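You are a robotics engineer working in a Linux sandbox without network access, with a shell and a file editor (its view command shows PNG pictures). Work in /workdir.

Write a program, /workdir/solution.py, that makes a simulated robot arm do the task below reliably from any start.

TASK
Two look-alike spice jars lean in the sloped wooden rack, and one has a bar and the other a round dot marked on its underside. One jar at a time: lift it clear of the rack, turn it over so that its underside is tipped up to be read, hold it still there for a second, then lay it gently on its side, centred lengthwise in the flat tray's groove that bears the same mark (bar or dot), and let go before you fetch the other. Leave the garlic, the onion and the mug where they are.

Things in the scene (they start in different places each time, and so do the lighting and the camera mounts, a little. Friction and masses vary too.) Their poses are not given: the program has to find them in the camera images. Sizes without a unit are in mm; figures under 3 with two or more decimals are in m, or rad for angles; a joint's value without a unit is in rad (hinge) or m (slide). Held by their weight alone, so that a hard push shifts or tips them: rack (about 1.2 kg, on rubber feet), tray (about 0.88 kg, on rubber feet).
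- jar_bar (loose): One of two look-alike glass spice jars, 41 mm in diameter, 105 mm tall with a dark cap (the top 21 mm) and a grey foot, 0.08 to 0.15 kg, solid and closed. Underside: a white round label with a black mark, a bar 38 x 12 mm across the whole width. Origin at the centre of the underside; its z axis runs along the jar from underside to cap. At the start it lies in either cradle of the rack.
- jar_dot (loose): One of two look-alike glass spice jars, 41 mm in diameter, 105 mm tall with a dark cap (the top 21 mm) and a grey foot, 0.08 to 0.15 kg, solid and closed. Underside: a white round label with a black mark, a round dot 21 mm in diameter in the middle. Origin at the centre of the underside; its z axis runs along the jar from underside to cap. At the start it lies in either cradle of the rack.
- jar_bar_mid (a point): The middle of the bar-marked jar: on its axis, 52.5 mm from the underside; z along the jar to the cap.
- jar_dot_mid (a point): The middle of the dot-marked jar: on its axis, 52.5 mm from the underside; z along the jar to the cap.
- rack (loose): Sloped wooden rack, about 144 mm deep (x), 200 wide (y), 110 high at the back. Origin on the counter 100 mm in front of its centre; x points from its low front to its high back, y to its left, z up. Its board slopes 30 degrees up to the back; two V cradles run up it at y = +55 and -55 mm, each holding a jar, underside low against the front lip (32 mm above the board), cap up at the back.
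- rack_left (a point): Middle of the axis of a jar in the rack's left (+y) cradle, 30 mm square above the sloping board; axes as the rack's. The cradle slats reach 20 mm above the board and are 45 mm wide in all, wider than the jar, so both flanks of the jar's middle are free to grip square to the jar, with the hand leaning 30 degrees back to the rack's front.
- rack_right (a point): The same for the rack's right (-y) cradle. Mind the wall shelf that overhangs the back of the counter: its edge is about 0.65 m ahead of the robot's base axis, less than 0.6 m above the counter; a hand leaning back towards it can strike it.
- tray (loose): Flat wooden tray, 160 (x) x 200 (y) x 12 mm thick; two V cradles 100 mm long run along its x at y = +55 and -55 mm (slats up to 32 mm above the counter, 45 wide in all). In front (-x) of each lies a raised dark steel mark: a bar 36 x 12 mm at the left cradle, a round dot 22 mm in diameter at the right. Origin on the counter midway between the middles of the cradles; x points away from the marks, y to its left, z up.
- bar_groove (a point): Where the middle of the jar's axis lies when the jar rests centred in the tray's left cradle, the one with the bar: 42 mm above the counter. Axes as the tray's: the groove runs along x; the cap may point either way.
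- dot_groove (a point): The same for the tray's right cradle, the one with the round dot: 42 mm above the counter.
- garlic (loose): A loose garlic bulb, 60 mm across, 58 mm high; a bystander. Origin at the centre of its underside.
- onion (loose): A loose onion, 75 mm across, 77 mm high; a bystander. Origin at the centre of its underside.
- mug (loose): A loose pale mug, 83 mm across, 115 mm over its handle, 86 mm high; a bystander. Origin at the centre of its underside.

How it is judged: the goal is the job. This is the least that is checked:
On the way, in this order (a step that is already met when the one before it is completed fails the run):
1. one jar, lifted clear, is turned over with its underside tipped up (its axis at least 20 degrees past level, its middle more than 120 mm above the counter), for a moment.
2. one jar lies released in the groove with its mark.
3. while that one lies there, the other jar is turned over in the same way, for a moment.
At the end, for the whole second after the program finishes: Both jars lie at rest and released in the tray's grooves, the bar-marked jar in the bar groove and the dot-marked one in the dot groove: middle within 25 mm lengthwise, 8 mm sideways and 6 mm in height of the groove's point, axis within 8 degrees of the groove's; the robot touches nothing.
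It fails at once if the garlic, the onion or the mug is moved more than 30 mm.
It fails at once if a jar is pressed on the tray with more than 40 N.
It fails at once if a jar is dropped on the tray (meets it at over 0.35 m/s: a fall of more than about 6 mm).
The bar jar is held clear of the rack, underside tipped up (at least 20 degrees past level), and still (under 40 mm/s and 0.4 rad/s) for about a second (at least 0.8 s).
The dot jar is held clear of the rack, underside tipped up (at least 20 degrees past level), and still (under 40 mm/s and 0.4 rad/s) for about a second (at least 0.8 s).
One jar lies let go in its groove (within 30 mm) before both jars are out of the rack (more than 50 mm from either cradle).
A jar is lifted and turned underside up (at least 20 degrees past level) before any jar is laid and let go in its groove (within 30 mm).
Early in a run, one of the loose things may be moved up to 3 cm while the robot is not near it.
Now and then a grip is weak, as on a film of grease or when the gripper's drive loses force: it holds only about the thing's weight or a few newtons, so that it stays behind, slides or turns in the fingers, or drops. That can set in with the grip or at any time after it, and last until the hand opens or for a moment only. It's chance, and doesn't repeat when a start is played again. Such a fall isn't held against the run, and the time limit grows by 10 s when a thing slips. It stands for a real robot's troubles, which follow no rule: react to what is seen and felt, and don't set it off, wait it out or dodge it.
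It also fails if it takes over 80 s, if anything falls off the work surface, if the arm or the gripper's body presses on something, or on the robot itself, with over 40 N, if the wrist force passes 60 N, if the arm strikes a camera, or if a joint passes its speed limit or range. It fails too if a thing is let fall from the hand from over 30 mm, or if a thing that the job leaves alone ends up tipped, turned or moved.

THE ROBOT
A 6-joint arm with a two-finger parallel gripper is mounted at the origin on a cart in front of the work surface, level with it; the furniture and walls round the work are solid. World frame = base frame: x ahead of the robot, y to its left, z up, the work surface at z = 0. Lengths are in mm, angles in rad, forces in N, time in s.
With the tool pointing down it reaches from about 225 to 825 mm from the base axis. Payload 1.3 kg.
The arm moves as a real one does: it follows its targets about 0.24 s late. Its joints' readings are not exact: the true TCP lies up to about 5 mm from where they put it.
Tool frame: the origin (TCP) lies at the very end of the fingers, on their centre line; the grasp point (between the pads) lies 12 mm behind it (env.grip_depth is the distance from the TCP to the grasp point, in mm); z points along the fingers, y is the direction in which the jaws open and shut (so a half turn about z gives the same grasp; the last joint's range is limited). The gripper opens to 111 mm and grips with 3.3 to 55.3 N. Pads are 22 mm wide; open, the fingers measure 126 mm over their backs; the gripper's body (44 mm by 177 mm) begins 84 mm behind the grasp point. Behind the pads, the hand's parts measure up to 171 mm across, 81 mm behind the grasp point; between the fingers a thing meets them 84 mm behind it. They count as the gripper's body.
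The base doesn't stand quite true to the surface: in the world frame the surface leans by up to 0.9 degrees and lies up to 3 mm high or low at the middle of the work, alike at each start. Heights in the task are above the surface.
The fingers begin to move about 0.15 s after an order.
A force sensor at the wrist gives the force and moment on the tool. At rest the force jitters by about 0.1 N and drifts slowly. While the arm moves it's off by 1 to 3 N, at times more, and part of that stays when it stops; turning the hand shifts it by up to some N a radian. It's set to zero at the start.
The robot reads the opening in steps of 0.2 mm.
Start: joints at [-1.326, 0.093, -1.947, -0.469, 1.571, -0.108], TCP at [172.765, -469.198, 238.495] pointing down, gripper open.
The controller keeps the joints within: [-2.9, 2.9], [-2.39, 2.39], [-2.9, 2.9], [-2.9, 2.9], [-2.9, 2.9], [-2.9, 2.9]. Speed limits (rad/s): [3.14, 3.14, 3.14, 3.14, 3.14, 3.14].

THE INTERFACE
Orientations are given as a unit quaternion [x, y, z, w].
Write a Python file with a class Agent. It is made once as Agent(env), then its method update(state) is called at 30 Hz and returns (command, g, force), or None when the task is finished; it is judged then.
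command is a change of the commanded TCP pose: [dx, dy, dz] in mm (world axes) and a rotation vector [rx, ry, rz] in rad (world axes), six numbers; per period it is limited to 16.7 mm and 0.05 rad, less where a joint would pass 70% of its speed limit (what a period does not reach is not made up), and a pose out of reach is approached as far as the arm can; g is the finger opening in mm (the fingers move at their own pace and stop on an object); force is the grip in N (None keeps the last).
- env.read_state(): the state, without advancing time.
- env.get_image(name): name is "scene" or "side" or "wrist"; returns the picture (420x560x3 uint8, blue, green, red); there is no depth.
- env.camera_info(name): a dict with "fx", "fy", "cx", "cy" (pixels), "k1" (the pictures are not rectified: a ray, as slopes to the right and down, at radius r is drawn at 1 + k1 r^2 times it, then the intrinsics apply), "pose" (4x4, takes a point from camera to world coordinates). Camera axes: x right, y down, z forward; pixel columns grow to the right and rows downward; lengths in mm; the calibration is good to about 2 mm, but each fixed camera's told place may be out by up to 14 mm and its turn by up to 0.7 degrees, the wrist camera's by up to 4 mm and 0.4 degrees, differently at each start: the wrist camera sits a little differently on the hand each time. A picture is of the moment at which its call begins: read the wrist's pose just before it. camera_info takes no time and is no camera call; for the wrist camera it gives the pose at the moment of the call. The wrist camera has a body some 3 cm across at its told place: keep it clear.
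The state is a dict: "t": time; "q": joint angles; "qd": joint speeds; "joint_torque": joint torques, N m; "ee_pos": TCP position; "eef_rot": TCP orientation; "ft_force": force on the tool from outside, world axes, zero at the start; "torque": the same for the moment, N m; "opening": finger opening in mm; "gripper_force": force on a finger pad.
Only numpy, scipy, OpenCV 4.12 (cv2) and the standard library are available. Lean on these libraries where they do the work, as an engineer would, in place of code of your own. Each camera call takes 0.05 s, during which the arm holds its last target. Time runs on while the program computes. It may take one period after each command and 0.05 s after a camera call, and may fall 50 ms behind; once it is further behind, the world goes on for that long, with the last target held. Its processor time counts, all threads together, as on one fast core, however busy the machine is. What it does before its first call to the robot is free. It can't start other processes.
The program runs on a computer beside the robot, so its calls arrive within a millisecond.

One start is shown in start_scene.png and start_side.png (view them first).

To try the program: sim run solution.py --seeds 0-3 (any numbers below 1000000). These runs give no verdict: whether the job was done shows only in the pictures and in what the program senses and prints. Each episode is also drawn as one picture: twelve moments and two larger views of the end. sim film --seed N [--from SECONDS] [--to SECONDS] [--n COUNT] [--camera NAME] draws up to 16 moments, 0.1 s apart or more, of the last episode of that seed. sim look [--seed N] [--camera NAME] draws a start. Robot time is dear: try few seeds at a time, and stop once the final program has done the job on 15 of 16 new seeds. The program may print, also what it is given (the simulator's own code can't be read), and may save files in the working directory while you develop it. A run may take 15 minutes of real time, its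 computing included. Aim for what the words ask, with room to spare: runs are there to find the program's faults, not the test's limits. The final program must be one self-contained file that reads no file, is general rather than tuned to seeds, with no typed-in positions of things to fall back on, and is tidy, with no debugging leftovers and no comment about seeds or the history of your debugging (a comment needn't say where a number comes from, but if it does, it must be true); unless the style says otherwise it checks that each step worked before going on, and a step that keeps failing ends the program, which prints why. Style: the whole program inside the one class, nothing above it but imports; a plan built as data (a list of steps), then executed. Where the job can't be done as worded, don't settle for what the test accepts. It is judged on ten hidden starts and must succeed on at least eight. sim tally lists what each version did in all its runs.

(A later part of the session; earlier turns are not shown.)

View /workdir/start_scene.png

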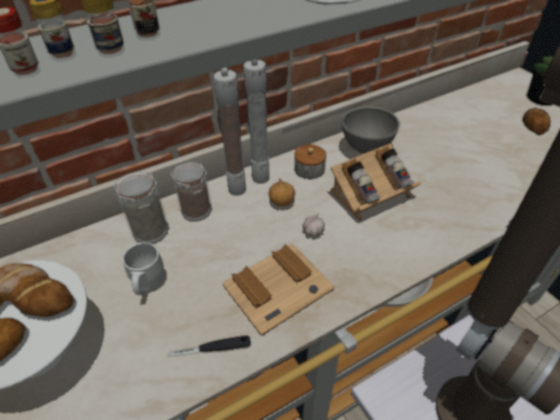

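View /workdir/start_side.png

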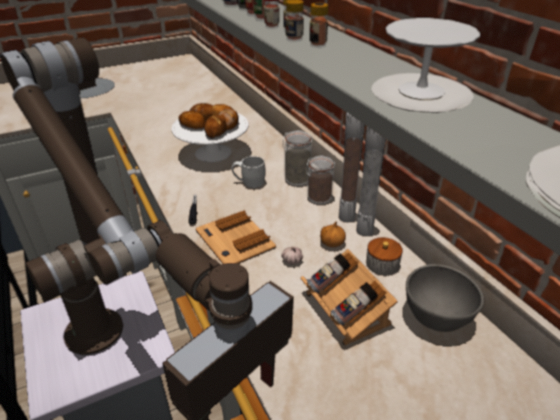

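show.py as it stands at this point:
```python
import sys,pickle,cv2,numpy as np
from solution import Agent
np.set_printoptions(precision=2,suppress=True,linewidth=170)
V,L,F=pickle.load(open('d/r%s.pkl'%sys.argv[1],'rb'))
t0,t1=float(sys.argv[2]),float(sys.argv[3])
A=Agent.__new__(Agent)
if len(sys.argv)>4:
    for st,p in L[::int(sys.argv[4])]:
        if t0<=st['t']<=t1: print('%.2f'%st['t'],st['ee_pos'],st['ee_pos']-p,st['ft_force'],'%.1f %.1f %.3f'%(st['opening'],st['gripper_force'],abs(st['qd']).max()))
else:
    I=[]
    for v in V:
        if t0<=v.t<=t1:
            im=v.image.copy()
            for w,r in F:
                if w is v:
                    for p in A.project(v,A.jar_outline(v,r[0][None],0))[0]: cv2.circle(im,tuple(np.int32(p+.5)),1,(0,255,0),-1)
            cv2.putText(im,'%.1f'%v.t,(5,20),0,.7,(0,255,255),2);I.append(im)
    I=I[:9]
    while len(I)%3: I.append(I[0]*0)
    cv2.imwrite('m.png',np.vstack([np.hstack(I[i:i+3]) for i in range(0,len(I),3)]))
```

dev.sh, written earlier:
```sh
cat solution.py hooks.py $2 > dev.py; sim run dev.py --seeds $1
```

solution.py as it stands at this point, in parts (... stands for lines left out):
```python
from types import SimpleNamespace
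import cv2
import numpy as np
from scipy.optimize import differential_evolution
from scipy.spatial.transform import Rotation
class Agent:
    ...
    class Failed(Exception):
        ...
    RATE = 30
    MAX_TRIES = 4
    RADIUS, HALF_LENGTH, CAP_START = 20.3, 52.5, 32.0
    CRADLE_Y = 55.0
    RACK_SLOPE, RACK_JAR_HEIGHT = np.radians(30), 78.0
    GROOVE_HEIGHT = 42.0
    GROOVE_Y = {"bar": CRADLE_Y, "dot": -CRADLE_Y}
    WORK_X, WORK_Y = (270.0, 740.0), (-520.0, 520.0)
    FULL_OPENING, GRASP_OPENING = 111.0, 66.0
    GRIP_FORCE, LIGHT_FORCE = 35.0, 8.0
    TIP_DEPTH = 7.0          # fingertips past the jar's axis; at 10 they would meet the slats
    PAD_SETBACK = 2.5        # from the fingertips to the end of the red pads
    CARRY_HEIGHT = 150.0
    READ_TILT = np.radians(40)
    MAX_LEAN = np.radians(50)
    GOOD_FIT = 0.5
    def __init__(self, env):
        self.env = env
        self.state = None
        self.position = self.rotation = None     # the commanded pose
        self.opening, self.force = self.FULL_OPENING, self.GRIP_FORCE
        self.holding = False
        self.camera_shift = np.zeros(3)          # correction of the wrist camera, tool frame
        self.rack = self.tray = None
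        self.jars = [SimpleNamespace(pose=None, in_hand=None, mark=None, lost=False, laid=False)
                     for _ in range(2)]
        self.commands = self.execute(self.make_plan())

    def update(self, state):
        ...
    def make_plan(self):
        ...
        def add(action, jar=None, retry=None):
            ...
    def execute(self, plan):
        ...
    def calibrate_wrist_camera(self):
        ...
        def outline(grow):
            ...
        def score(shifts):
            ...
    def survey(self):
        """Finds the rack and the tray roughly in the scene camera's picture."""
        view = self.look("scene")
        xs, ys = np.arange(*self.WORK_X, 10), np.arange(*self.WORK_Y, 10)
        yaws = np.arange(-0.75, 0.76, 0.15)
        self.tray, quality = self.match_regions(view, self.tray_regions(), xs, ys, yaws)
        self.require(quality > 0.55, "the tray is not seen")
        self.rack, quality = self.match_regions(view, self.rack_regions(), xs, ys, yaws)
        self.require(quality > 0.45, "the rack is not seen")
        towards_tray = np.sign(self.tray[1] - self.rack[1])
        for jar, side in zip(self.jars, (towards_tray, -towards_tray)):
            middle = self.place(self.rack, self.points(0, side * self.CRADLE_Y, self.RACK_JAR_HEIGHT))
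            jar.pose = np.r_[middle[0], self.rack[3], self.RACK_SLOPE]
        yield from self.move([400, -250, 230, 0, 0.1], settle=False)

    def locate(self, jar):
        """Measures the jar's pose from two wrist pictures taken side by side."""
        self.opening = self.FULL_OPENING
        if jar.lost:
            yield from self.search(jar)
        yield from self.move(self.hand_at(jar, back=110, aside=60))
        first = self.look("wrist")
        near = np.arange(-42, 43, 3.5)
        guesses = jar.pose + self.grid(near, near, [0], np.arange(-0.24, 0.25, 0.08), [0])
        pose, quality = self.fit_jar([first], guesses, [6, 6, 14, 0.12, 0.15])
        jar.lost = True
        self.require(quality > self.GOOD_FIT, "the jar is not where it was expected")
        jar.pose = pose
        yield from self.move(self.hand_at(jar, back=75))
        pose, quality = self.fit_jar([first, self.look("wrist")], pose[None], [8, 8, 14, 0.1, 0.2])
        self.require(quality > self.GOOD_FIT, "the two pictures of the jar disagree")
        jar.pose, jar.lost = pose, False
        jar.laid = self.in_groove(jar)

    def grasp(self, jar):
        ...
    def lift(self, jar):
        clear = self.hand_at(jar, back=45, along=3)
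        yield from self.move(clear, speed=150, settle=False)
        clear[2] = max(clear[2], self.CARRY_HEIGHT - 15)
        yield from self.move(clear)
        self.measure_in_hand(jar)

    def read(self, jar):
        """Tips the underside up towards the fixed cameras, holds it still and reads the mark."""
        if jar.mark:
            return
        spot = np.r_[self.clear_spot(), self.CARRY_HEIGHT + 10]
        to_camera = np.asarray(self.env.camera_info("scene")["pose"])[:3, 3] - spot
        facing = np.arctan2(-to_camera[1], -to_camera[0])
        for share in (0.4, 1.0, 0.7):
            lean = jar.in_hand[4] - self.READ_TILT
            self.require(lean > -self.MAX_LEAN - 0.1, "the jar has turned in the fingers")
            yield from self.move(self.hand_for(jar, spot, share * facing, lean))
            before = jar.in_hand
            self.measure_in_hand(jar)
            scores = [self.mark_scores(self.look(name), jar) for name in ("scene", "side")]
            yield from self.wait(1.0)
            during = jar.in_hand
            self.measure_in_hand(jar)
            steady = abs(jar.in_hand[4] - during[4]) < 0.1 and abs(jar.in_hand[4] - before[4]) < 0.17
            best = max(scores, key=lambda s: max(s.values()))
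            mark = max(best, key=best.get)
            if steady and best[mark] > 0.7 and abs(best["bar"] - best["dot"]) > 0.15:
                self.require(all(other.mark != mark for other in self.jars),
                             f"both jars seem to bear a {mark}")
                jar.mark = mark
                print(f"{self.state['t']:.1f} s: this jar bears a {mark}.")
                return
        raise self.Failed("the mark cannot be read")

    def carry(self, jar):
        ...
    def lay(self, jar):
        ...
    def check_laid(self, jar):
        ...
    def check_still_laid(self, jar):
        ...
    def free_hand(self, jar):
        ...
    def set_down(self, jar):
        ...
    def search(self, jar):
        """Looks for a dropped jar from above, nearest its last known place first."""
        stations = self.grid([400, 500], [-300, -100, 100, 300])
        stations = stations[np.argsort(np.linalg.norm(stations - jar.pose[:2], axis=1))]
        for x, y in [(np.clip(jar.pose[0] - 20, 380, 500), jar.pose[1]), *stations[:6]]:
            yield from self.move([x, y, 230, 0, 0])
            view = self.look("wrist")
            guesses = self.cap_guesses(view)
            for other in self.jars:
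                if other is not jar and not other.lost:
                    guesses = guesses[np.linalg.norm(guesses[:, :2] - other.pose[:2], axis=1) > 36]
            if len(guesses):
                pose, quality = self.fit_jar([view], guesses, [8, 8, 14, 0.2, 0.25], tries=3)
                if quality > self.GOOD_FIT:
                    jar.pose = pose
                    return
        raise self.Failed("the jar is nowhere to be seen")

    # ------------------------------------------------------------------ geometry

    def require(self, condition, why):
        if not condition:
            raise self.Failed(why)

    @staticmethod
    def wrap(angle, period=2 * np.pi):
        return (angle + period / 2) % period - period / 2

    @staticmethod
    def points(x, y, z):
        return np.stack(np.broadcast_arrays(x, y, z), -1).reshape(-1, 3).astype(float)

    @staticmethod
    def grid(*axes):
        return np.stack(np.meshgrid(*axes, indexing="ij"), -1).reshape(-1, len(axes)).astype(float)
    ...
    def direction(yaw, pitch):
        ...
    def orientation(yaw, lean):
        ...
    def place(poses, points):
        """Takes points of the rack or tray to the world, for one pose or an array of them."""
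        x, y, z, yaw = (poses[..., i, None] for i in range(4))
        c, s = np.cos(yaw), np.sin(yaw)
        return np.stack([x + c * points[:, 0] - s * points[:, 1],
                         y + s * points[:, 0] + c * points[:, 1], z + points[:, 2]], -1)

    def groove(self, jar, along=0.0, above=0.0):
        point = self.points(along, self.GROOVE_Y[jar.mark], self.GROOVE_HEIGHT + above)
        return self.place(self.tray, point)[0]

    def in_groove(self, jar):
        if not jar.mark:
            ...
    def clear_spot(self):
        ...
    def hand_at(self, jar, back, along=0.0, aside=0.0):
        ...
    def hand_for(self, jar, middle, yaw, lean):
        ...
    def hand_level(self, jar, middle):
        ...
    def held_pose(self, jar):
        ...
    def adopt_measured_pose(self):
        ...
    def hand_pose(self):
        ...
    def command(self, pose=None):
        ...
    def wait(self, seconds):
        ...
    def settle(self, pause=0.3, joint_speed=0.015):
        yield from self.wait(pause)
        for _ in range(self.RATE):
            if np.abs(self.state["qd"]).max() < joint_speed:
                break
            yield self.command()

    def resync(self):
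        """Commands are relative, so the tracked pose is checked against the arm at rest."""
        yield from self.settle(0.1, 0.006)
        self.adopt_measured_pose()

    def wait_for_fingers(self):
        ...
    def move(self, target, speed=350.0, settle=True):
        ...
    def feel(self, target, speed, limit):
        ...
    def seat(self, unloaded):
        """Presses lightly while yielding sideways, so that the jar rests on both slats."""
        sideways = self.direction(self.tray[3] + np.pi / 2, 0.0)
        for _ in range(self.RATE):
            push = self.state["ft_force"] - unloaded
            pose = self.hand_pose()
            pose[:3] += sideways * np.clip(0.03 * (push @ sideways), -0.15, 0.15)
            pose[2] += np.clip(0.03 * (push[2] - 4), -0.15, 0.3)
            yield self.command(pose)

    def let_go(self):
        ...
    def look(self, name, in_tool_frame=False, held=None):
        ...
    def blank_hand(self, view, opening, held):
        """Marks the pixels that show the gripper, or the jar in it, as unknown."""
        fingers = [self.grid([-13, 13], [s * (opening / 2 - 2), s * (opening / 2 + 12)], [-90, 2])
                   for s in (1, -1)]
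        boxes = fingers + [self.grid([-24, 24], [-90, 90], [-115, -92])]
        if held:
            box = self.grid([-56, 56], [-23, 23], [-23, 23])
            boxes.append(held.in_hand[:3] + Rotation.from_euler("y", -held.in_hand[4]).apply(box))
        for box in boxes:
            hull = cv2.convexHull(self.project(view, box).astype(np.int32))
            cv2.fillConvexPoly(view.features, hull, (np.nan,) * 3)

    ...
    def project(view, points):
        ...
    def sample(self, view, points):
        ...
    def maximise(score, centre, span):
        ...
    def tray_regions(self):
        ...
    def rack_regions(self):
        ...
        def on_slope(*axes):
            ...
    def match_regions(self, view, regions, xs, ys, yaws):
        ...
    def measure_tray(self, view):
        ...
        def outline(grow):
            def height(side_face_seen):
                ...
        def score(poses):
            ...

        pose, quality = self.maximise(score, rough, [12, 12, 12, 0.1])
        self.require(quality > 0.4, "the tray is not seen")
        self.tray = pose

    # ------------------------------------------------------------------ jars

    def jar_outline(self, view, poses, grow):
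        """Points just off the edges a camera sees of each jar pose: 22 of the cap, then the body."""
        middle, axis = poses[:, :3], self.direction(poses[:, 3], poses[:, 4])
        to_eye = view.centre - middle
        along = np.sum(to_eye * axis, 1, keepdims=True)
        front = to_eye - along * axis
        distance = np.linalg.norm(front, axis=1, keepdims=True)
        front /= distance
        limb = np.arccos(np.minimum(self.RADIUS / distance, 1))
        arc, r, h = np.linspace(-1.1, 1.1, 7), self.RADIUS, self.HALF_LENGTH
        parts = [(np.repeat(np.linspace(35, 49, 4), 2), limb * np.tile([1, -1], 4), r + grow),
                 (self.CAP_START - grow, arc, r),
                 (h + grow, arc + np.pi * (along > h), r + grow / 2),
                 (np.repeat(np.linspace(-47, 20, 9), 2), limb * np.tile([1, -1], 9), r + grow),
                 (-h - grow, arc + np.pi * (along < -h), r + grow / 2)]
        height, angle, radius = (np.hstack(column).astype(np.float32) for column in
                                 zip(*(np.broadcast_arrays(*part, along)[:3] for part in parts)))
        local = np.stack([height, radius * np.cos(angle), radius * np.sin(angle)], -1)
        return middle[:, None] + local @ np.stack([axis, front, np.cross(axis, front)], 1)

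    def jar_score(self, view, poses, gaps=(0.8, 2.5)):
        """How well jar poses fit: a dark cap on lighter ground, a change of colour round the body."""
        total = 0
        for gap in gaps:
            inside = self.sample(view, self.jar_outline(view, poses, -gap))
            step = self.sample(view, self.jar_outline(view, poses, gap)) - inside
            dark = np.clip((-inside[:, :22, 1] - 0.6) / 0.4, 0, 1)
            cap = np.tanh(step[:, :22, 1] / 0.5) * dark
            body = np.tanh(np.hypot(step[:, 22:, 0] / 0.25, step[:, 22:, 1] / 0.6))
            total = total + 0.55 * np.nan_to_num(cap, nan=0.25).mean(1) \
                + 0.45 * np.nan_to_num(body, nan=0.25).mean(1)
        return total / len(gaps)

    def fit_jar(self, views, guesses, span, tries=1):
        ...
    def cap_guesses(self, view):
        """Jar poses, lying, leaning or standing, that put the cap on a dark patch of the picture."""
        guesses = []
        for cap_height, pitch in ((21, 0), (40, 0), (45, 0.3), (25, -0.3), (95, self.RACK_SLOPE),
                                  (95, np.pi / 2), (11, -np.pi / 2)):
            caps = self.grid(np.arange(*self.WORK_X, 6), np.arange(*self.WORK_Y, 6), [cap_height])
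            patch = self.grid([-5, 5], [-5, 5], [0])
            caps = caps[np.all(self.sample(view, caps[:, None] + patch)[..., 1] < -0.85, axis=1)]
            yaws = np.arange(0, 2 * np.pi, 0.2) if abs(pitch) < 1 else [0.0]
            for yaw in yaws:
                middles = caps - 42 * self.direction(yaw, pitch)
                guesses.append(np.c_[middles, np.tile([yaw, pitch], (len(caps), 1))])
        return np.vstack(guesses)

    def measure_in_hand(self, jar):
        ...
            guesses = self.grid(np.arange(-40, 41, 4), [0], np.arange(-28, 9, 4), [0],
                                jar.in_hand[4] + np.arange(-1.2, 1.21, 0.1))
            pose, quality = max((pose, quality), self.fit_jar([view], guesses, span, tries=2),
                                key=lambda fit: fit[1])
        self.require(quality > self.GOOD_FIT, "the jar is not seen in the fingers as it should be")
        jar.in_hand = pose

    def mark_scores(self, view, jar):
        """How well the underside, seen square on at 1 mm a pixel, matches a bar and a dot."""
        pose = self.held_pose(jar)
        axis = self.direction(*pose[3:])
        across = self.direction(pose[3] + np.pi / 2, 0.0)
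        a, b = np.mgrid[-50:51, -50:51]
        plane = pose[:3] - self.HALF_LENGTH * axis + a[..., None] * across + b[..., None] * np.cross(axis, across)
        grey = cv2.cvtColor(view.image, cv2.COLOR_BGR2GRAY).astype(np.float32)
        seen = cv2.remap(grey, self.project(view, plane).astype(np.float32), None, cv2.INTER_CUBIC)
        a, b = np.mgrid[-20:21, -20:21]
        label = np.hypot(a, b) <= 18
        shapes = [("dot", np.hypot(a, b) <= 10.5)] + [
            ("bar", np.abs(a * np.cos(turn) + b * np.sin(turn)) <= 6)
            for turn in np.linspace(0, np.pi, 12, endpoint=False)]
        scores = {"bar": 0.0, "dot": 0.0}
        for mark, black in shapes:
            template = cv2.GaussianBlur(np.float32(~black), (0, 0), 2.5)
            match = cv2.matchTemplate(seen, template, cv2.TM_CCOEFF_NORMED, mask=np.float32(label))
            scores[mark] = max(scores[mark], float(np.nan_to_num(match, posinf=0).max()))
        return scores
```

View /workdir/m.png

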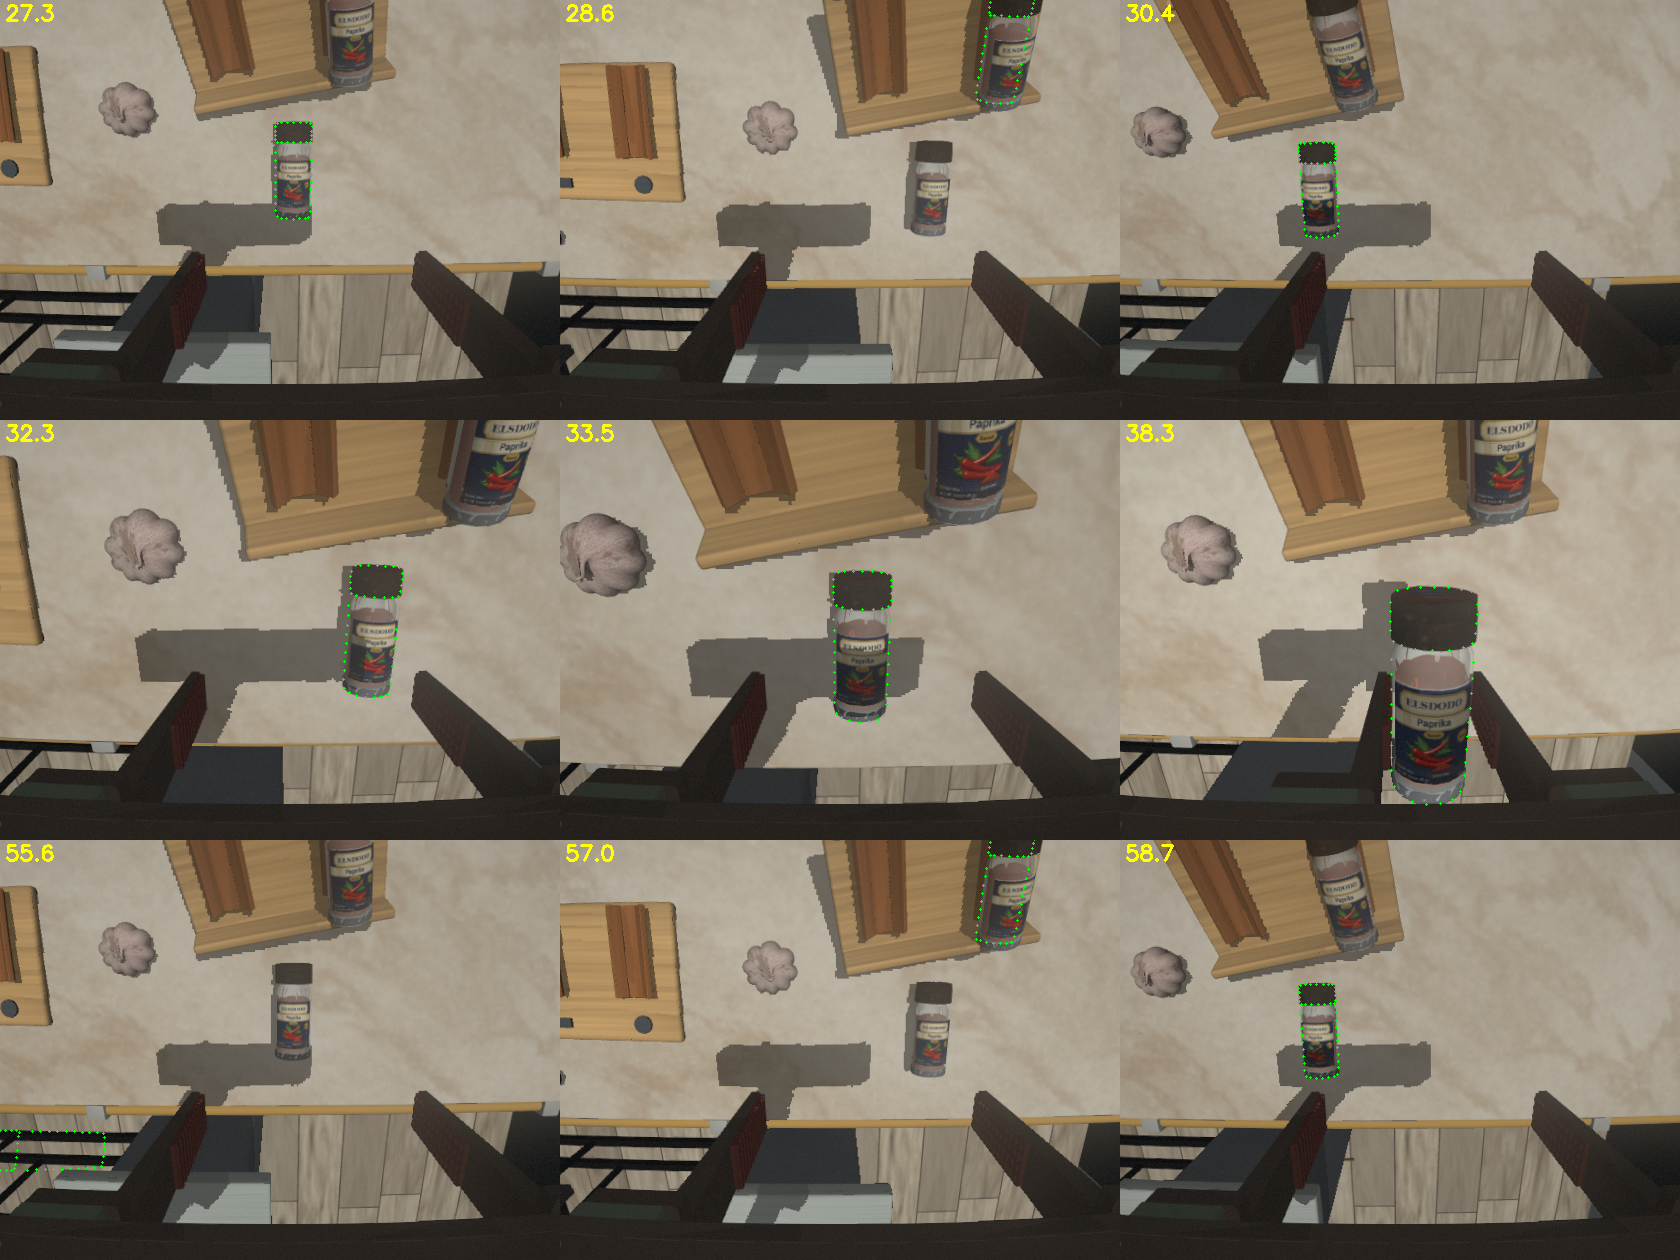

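```bash
cd /workdir; cat > ed.py <<'E'
s=open('solution.py').read()
def rep(a,b):
    global s
    assert s.count(a)==1,a
    s=s.replace(a,b)
def between(a,b,new):
    global s
    i=s.index(a);j=s.index(b,i);s=s[:i]+new+s[j:]
def save(): open('solution.py','w').write(s)
E
python3 - <<'E'
from ed import *
rep("""        self.measure_in_hand(jar)
        yield from self.resync()
""","""        self.measure_in_hand(jar)
""")
rep("self.settle(0.1, 0.006)","self.settle(0.1, 0.004)")
rep("""        for _ in range(self.RATE):
            push =""","""        for _ in range(self.RATE // 2):
            push =""")
rep("""        self.jars = [SimpleNamespace(pose=None, in_hand=None, mark=None, lost=False, laid=False)
                     for _ in range(2)]""","""        self.jars = [SimpleNamespace(cradle_y=None, pose=None, in_hand=None, mark=None,
                                     lost=False, laid=False) for _ in range(2)]""")
between("""        self.rack, quality = self.match_regions""","""        yield from self.move([400""","""        rack, quality = self.match_regions(view, self.rack_regions(), xs, ys, yaws)
        self.require(quality > 0.45, "the rack is not seen")
        nearer_tray = self.CRADLE_Y * np.sign(self.tray[1] - rack[1])
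        self.jars[0].cradle_y, self.jars[1].cradle_y = nearer_tray, -nearer_tray
        self.set_rack(rack)
""")
rep("""        jar.pose, jar.lost = pose, False
""","""        if jar.cradle_y and not searched:
            self.set_rack(np.r_[pose[:3] - self.place(np.r_[0, 0, 0, pose[3]], self.cradle(jar))[0], pose[3]])
        jar.pose, jar.lost, jar.cradle_y = pose, False, None
""")
rep("""        if jar.lost:
            yield from self.search(jar)""","""        searched = jar.lost
        if searched:
            yield from self.search(jar)""")
rep("""    def groove(self""","""    def cradle(self, jar):
        return self.points(0, jar.cradle_y, self.RACK_JAR_HEIGHT)

    def set_rack(self, pose):
        \"\"\"Takes a new pose for the rack and for the jars not yet measured in it.\"\"\"
        self.rack = pose
        for jar in self.jars:
            if jar.cradle_y:
                jar.pose = np.r_[self.place(pose, self.cradle(jar))[0], pose[3], self.RACK_SLOPE]

    def groove(self""")
between("""        to_camera = np.asarray""","""        raise self.Failed("the mark cannot""","""        for camera, share in (("scene", 0.5), ("side", 0.4), ("scene", 0.9)):
            away = spot - np.asarray(self.env.camera_info(camera)["pose"])[:3, 3]
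            lean = jar.in_hand[4] - self.READ_TILT
            self.require(lean > -self.MAX_LEAN - 0.1, "the jar has turned in the fingers")
            yield from self.move(self.hand_for(jar, spot, share * np.arctan2(away[1], away[0]), lean))
            self.measure_in_hand(jar)
            before = jar.in_hand
            mark = self.read_mark(self.look(camera), jar)
            yield from self.wait(0.9)
            yield from self.resync()
            self.measure_in_hand(jar)
            steady = np.all(np.abs(jar.in_hand - before)[::2] < [4, 4, 0.08])
            if mark and steady and self.held_pose(jar)[4] < -np.radians(28):
                self.require(all(other.mark != mark for other in self.jars),
                             f"both jars seem to bear a {mark}")
                jar.mark = mark
                print(f"{self.state['t']:.1f} s: this jar bears a {mark}.")
                return
""")
rep('''    def mark_scores(self, view, jar):''','''    def read_mark(self, view, jar):
        """The mark, or None if in doubt. Any dark stripe resembles a bar, so the dot decides."""
        scores = self.mark_scores(view, jar)
        if scores["dot"] > 0.88 and scores["dot"] > scores["bar"] - 0.03:
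            return "dot"
        if scores["dot"] < 0.8 and scores["bar"] > 0.88:
            return "bar"
        return None

    def mark_scores(self, view, jar):''')
rep("np.mgrid[-50:51, -50:51]","np.mgrid[-46:47, -46:47]")
between("""            guesses = self.cap_guesses(view)""","""            if len(guesses)""","""            for other in self.jars:
                if other is not jar and not other.lost:
                    self.blank(view, self.jar_box(other.pose))
            guesses = self.cap_guesses(view)
""")
between("""        boxes = fingers +""","""    @staticmethod
    def project""","""        body = self.grid([-24, 24], [-90, 90], [-115, -92])
        for box in fingers + [body] + ([self.jar_box(held.in_hand)] if held else []):
            self.blank(view, box)

    def blank(self, view, corners):
        if np.all((corners - view.centre) @ view.axes[:, 2] > 10):
            hull = cv2.convexHull(self.project(view, corners).astype(np.int32))
            cv2.fillConvexPoly(view.features, hull, (np.nan,) * 3)

""")
rep("""    def jar_outline(self""","""    def jar_box(self, pose):
        corners = self.grid([-56, 56], [-22, 22], [-22, 22])
        return pose[:3] + self.orientation(*pose[3:]).apply(corners)

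    def jar_outline(self""")
rep("np.clip((-inside[:, :22, 1] - 0.6) / 0.4, 0, 1)","np.clip((-inside[:, :22, 1] - 0.45) / 0.35, 0, 1)")
rep("np.tanh(step[:, :22, 1] / 0.5)","np.tanh(step[:, :22, 1] / 0.4)")
rep("[..., 1] < -0.85","[..., 1] < -0.68")
rep("""        return np.vstack(guesses)""","""        guesses = np.vstack(guesses)
        return guesses[guesses[:, 0] > self.WORK_X[0] + 15]""")
save()
E
cat > drop.py <<'E'

class Agent(Agent):
    # development only: opens the fingers for a moment at a chosen point of a step
    def __init__(s,env):
        s.t_drop=None;s.todo=list(DROPS[int(abs(env.camera_info('scene')['pose'][0][3])*10)%len(DROPS)]);print('DROPS',s.todo);super().__init__(env)
    def arm(s,name):
        if s.todo and s.todo[0][0]==name:
            _,dt=s.todo.pop(0)
            if dt is not None: s.t_drop=s.state['t']+dt
    def lift(s,j): s.arm('lift');return super().lift(j)
    def read(s,j): s.arm('read');return super().read(j)
    def carry(s,j): s.arm('carry');return super().carry(j)
    def lay(s,j): s.arm('lay');return super().lay(j)
    def update(s,st):
        r=super().update(st)
        if r and s.t_drop and s.t_drop<st['t']<s.t_drop+.25: r=(r[0],43.,r[2])
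        return r
DROPS=[[('read',2.6),('lift',None),('lift',.7)],[('read',1.0),('carry',None),('carry',1.3)],[('carry',.6),('lay',None),('lay',.5)]]
E
sh dev.sh 1,3,4 drop.py 2>&1 | grep -v " hand \[.*n=1 "
```

```text
seed 1: ran (56.03 s, 3.22 s of it while the program computed)
  peaks (forces smoothed over 0.04 s; joint_speed as a share of its limit): {'wrist_N': 2.47, 'joint_speed': 0.5}
  printed:
    DROPS [('read', 2.6), ('lift', None), ('lift', 0.7)]
      fit [-0.69 -2.83 -1.  ] 0.36
     0.1 regions [470. 220.   0.   0.] 0.97
     0.1 regions [ 530.   -170.      0.      0.15] 0.89
     3.9 jar1 [ 520.42 -127.5    74.93    0.18    0.52] 0.78 n=4375 cpu 0.13
     5.0 jar2 [ 519.71 -126.93   76.04    0.18    0.52] 0.79 n=1 cpu 0.15
      marks {'bar': 0.89, 'dot': 0.98}
    12.5 s: read failed: the jar slipped out of the fingers
     15.1 jar1 [ 284.82 -401.38   73.21    4.79    0.67] 0.37 n=1724 cpu 0.27
     16.5 jar1 [284.68 -61.54  80.37   4.79   0.36] 0.34 n=1657 cpu 0.31
     18.1 jar1 [ 280.5  -400.95   73.64    1.2     0.61] 0.43 n=3944 cpu 0.39
     20.0 jar1 [ 727.61 -126.2    39.43    3.51   -0.14] 0.31 n=616 cpu 0.29
     21.6 jar1 [ 723.78 -332.28   23.47    2.34   -0.53] 0.35 n=2973 cpu 0.31
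     23.4 jar1 [385.04 270.55  23.71   2.78   0.5 ] 0.51 n=13601 cpu 0.48
     28.2 jar1 [381.51 273.04  17.02   2.74   0.42] 0.40 n=4375 cpu 0.15
    28.2 s: locate failed: the jar is not where it was expected
     33.9 jar1 [309.06 314.72  48.17   5.9   -0.31] 0.52 n=5537 cpu 0.43
     35.5 jar1 [322.19 321.29  58.97   5.87  -0.46] 0.44 n=4375 cpu 0.11
    35.5 s: locate failed: the jar is not where it was expected
     37.6 jar1 [310.56 320.19  49.62   5.89  -0.28] 0.50 n=4804 cpu 0.27
     38.5 jar1 [390.74 290.12  29.77   2.83   0.27] 0.44 n=5849 cpu 0.27
     40.0 jar1 [395.81 288.72  24.5    2.74   0.53] 0.46 n=5149 cpu 0.28
     41.8 jar1 [384.77 271.16  22.89   2.79   0.5 ] 0.51 n=13165 cpu 0.32
     46.5 jar1 [386.01 272.7   24.18   2.75   0.35] 0.41 n=4375 cpu 0.10
    46.5 s: locate failed: the jar is not where it was expected
     52.3 jar1 [308.06 315.62  45.03   5.88  -0.32] 0.52 n=5478 cpu 0.28
     53.9 jar1 [322.79 321.38  58.72   5.85  -0.47] 0.43 n=4375 cpu 0.13
    53.9 s: locate failed: the jar is not where it was expected
    Giving up: locate keeps failing (the jar is not where it was expected).
    dump -85.8 shift [0.69 2.83 1.  ]
seed 3: ran (75.73 s, 12.75 s of it while the program computed)
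  peaks (forces smoothed over 0.04 s; joint_speed as a share of its limit): {'wrist_N': 2.49, 'joint_speed': 0.54}
  printed:
    DROPS [('read', 2.6), ('lift', None), ('lift', 0.7)]
      fit [ 0.94 -0.09 -1.84] 0.48
     0.1 regions [440.   180.     0.    -0.15] 1.00
     0.1 regions [ 530. -190.    0.    0.] 0.86
     3.8 jar1 [ 518.32 -136.92   75.61    0.03    0.51] 0.92 n=4375 cpu 0.19
     5.0 jar2 [ 518.13 -136.57   75.82    0.03    0.52] 0.92 n=1 cpu 0.16
      marks {'bar': 0.87, 'dot': 0.77}
    12.4 s: read failed: the jar slipped out of the fingers
     14.9 jar1 [ 409.03 -219.29   42.45    4.73    0.27] 0.43 n=32044 cpu 0.56
     16.5 jar1 [ 429.56 -118.23   51.17    4.7    -0.06] 0.44 n=33972 cpu 0.48
     18.3 jar1 [ 429.13 -317.98   48.12    4.66   -0.27] 0.44 n=32329 cpu 0.46
     20.2 jar1 [ 557.57 -140.95   60.1     2.88    0.61] 0.47 n=52540 cpu 0.75
     22.3 jar1 [ 526.81 -322.15   33.54    4.73    0.13] 0.45 n=32803 cpu 0.65
     25.0 jar1 [304.49 312.65  35.18   5.87  -0.54] 0.47 n=57461 cpu 0.62
     26.6 jar1 [549.98 -87.98  43.3    0.09   0.16] 0.45 n=75526 cpu 0.88
    26.6 s: locate failed: the jar is nowhere to be seen
     29.9 jar1 [ 409.06 -216.35   46.58    4.73    0.15] 0.44 n=32069 cpu 0.48
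     31.3 jar1 [ 429.46 -118.51   50.08    4.7    -0.05] 0.44 n=34291 cpu 0.44
     33.1 jar1 [ 426.67 -323.5    32.4     4.73    0.25] 0.47 n=32738 cpu 0.42
     35.1 jar1 [ 556.42 -140.93   60.01    2.84    0.68] 0.46 n=52703 cpu 0.52
     37.1 jar1 [ 527.05 -322.12   34.13    4.73    0.15] 0.45 n=32908 cpu 0.42
     39.9 jar1 [350.    46.55  35.03   3.11   0.48] 0.46 n=57210 cpu 0.57
     41.7 jar1 [390.14  56.91  32.64   4.88   0.25] 0.46 n=75337 cpu 0.62
    41.7 s: locate failed: the jar is nowhere to be seen
     45.0 jar1 [ 409.02 -216.4    46.52    4.73    0.15] 0.44 n=32093 cpu 0.46
     46.6 jar1 [429.8  -80.84  53.91   1.59  -0.  ] 0.44 n=34415 cpu 0.47
     48.6 jar1 [ 427.42 -320.43   38.86    4.71    0.16] 0.46 n=32710 cpu 0.44
     50.6 jar1 [ 556.23 -140.85   60.      2.86    0.66] 0.47 n=52477 cpu 0.54
     52.7 jar1 [ 527.03 -322.03   33.82    4.73    0.13] 0.45 n=32907 cpu 0.40
     55.4 jar1 [305.78 326.3   23.47   5.82  -0.39] 0.48 n=57179 cpu 0.57
     57.2 jar1 [550.3  -87.98  43.17   0.08   0.14] 0.45 n=75527 cpu 0.63
    57.2 s: locate failed: the jar is nowhere to be seen
     60.6 jar1 [ 408.81 -219.49   41.89    4.73    0.27] 0.43 n=32092 cpu 0.42
     62.2 jar1 [ 429.52 -118.26   50.82    4.7    -0.06] 0.44 n=34400 cpu 0.46
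     64.1 jar1 [ 426.55 -323.62   32.09    4.73    0.23] 0.46 n=32793 cpu 0.48
     66.1 jar1 [ 559.53 -134.74   60.07    3.07    0.61] 0.45 n=52798 cpu 0.56
     68.2 jar1 [ 527.12 -321.94   34.55    4.73    0.14] 0.45 n=32746 cpu 0.54
     71.1 jar1 [304.51 312.66  35.11   5.87  -0.54] 0.47 n=57242 cpu 0.62
     72.9 jar1 [550.62 -88.01  43.73   0.07   0.12] 0.45 n=75688 cpu 0.72
    72.9 s: locate failed: the jar is nowhere to be seen
    Giving up: locate keeps failing (the jar is nowhere to be seen).
    dump -100.6 shift [-0.94  0.09  1.84]
seed 4: stopped at 80.00 s: out of time (80.0 s, 2.48 s of it while the program computed)
  peaks (forces smoothed over 0.04 s; joint_speed as a share of its limit): {'wrist_N': 3.39, 'joint_speed': 0.52}
  printed:
    DROPS [('read', 1.0), ('carry', None), ('carry', 1.3)]
      fit [1.63 0.14 3.23] 0.32
     0.1 regions [ 470.   -190.      0.     -0.15] 0.93
     0.1 regions [560.   170.     0.    -0.15] 0.92
     4.7 jar1 [554.03 117.62  76.16  -0.16   0.52] 0.89 n=4375 cpu 0.19
     6.0 jar2 [553.32 118.29  77.39  -0.16   0.52] 0.88 n=1 cpu 0.15
     10.3 hand [-1.14  0.31 -1.69 -0.01 -0.05] 0.88 n=5250 cpu 0.27
    11.8 s: read failed: the jar slipped out of the fingers
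     14.1 jar1 [289.6  452.42  80.12   1.     0.72] 0.46 n=19673 cpu 0.47
     15.6 jar1 [535.79 372.8   65.55   5.07   0.76] 0.39 n=13314 cpu 0.35
     17.0 jar1 [371.94 169.63  18.61   2.9    0.05] 0.66 n=15200 cpu 0.38
     21.8 jar1 [372.65 169.06  16.06   2.91  -0.  ] 0.76 n=4375 cpu 0.12
     22.9 jar2 [372.95 168.79  15.97   2.91  -0.01] 0.77 n=1 cpu 0.22
      marks {'bar': 0.97, 'dot': 0.61}
    34.0 s: this jar bears a bar.
     36.3 regions [ 490.  -206.     0.    -0.1] 0.85
      fit [ 486.95 -203.67   -6.94   -0.12] 0.66
     40.5 seat [ 0.31  0.16 -0.35] F [ 0.56 -0.75  4.52] peak 5.5 off [-0.24 -2.23 -5.49] gap 40.198
     43.0 jar1 [ 494.53 -150.53   34.56   -0.12    0.  ] 0.91 n=441 cpu 0.08
     45.5 jar1 [572.94 226.11  76.87  -0.16   0.52] 0.89 n=4375 cpu 0.10
     46.7 jar2 [572.19 226.79  78.07  -0.16   0.52] 0.88 n=1 cpu 0.15
      marks {'bar': 0.78, 'dot': 0.98}
    54.7 s: this jar bears a dot.
    56.5 s: carry failed: the jar slipped out of the fingers
     58.6 jar1 [289.56 -40.5   18.68   1.4    0.05] 0.54 n=2612 cpu 0.28
     61.3 jar1 [291.23 -39.18  14.58   1.59  -0.01] 0.84 n=4375 cpu 0.10
     66.0 jar2 [291.84 -39.42  13.07   1.59  -0.01] 0.73 n=1 cpu 0.16
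     73.6 regions [ 486.95 -203.67    0.     -0.07] 0.66
      fit [ 485.56 -203.99   -6.25   -0.12] 0.60
     77.5 seat [ 0.08  0.02 -0.51] F [ 0.77 -0.85  3.06] peak 3.3 off [ 0.33 -1.26 -0.82] gap 40.4
    dump -95.0 shift [-1.63 -0.14 -3.23]
     79.9 jar1 [ 481.51 -259.27   39.57    3.01   -0.03] 0.85 n=441 cpu 0.10
seed 1 drawn, picture: /workdir/pics/film_12_1.png
seed 3 drawn, picture: /workdir/pics/film_12_3.png
seed 4 drawn, picture: /workdir/pics/film_12_4.png
3 run
```

```bash
cd /workdir; sim film --seed 1 --from 12.1 --to 15.1 --n 16 --camera side; sim film --seed 3 --from 12.0 --to 15 --n 16 --camera side; python3 show.py -95.0 10 67
```

View /workdir/pics/film_12_4.png

```text
picture: /workdir/pics/part_0_1.png
picture: /workdir/pics/part_1_3.png
```

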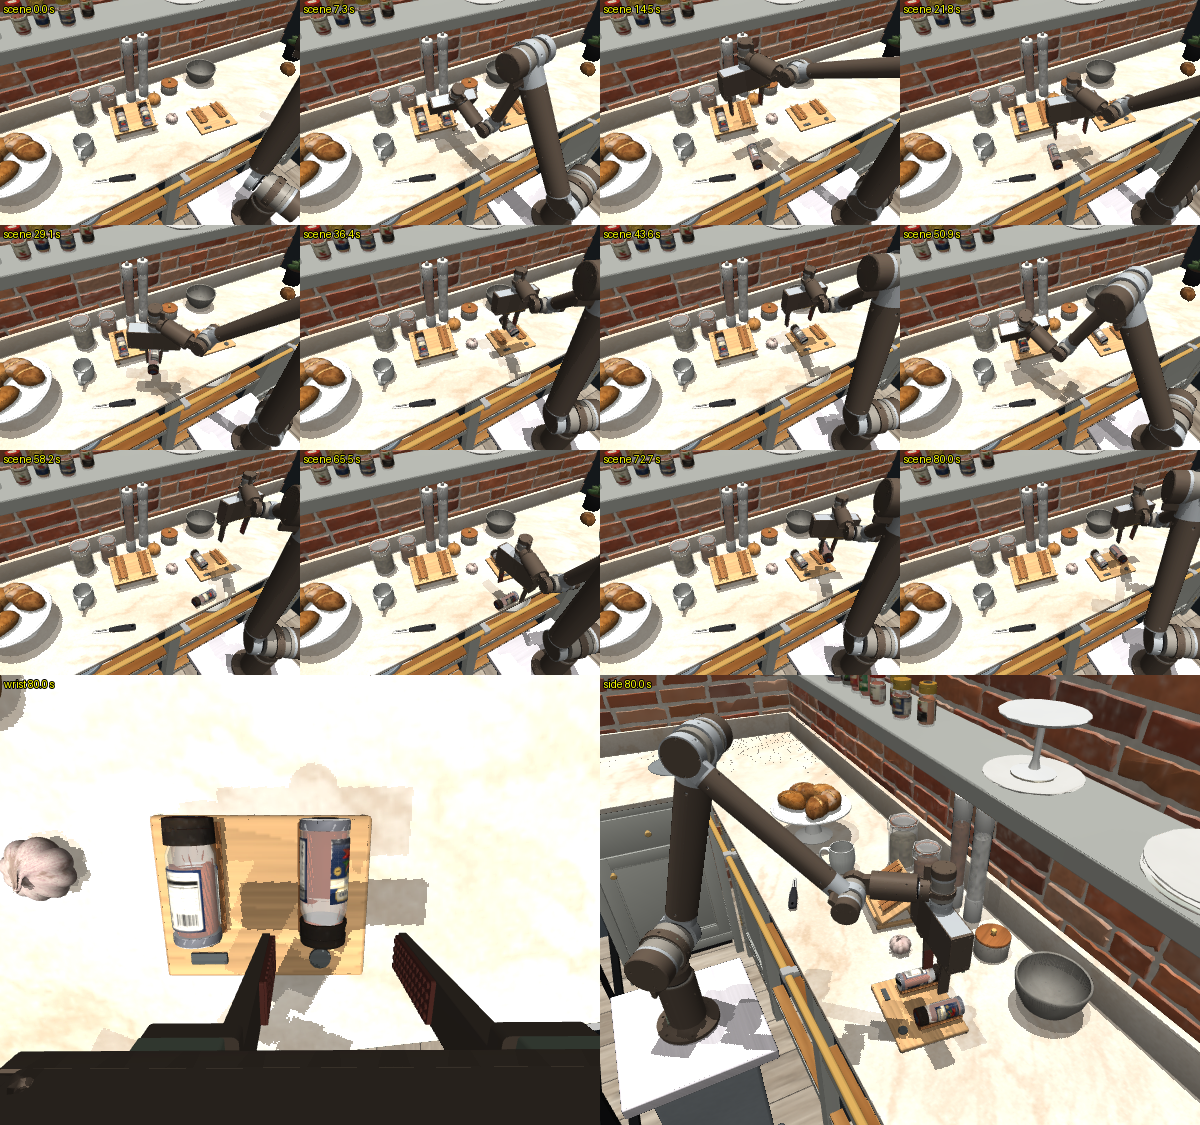

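View /workdir/pics/part_0_1.png

View /workdir/pics/part_1_3.png

View /workdir/m.png

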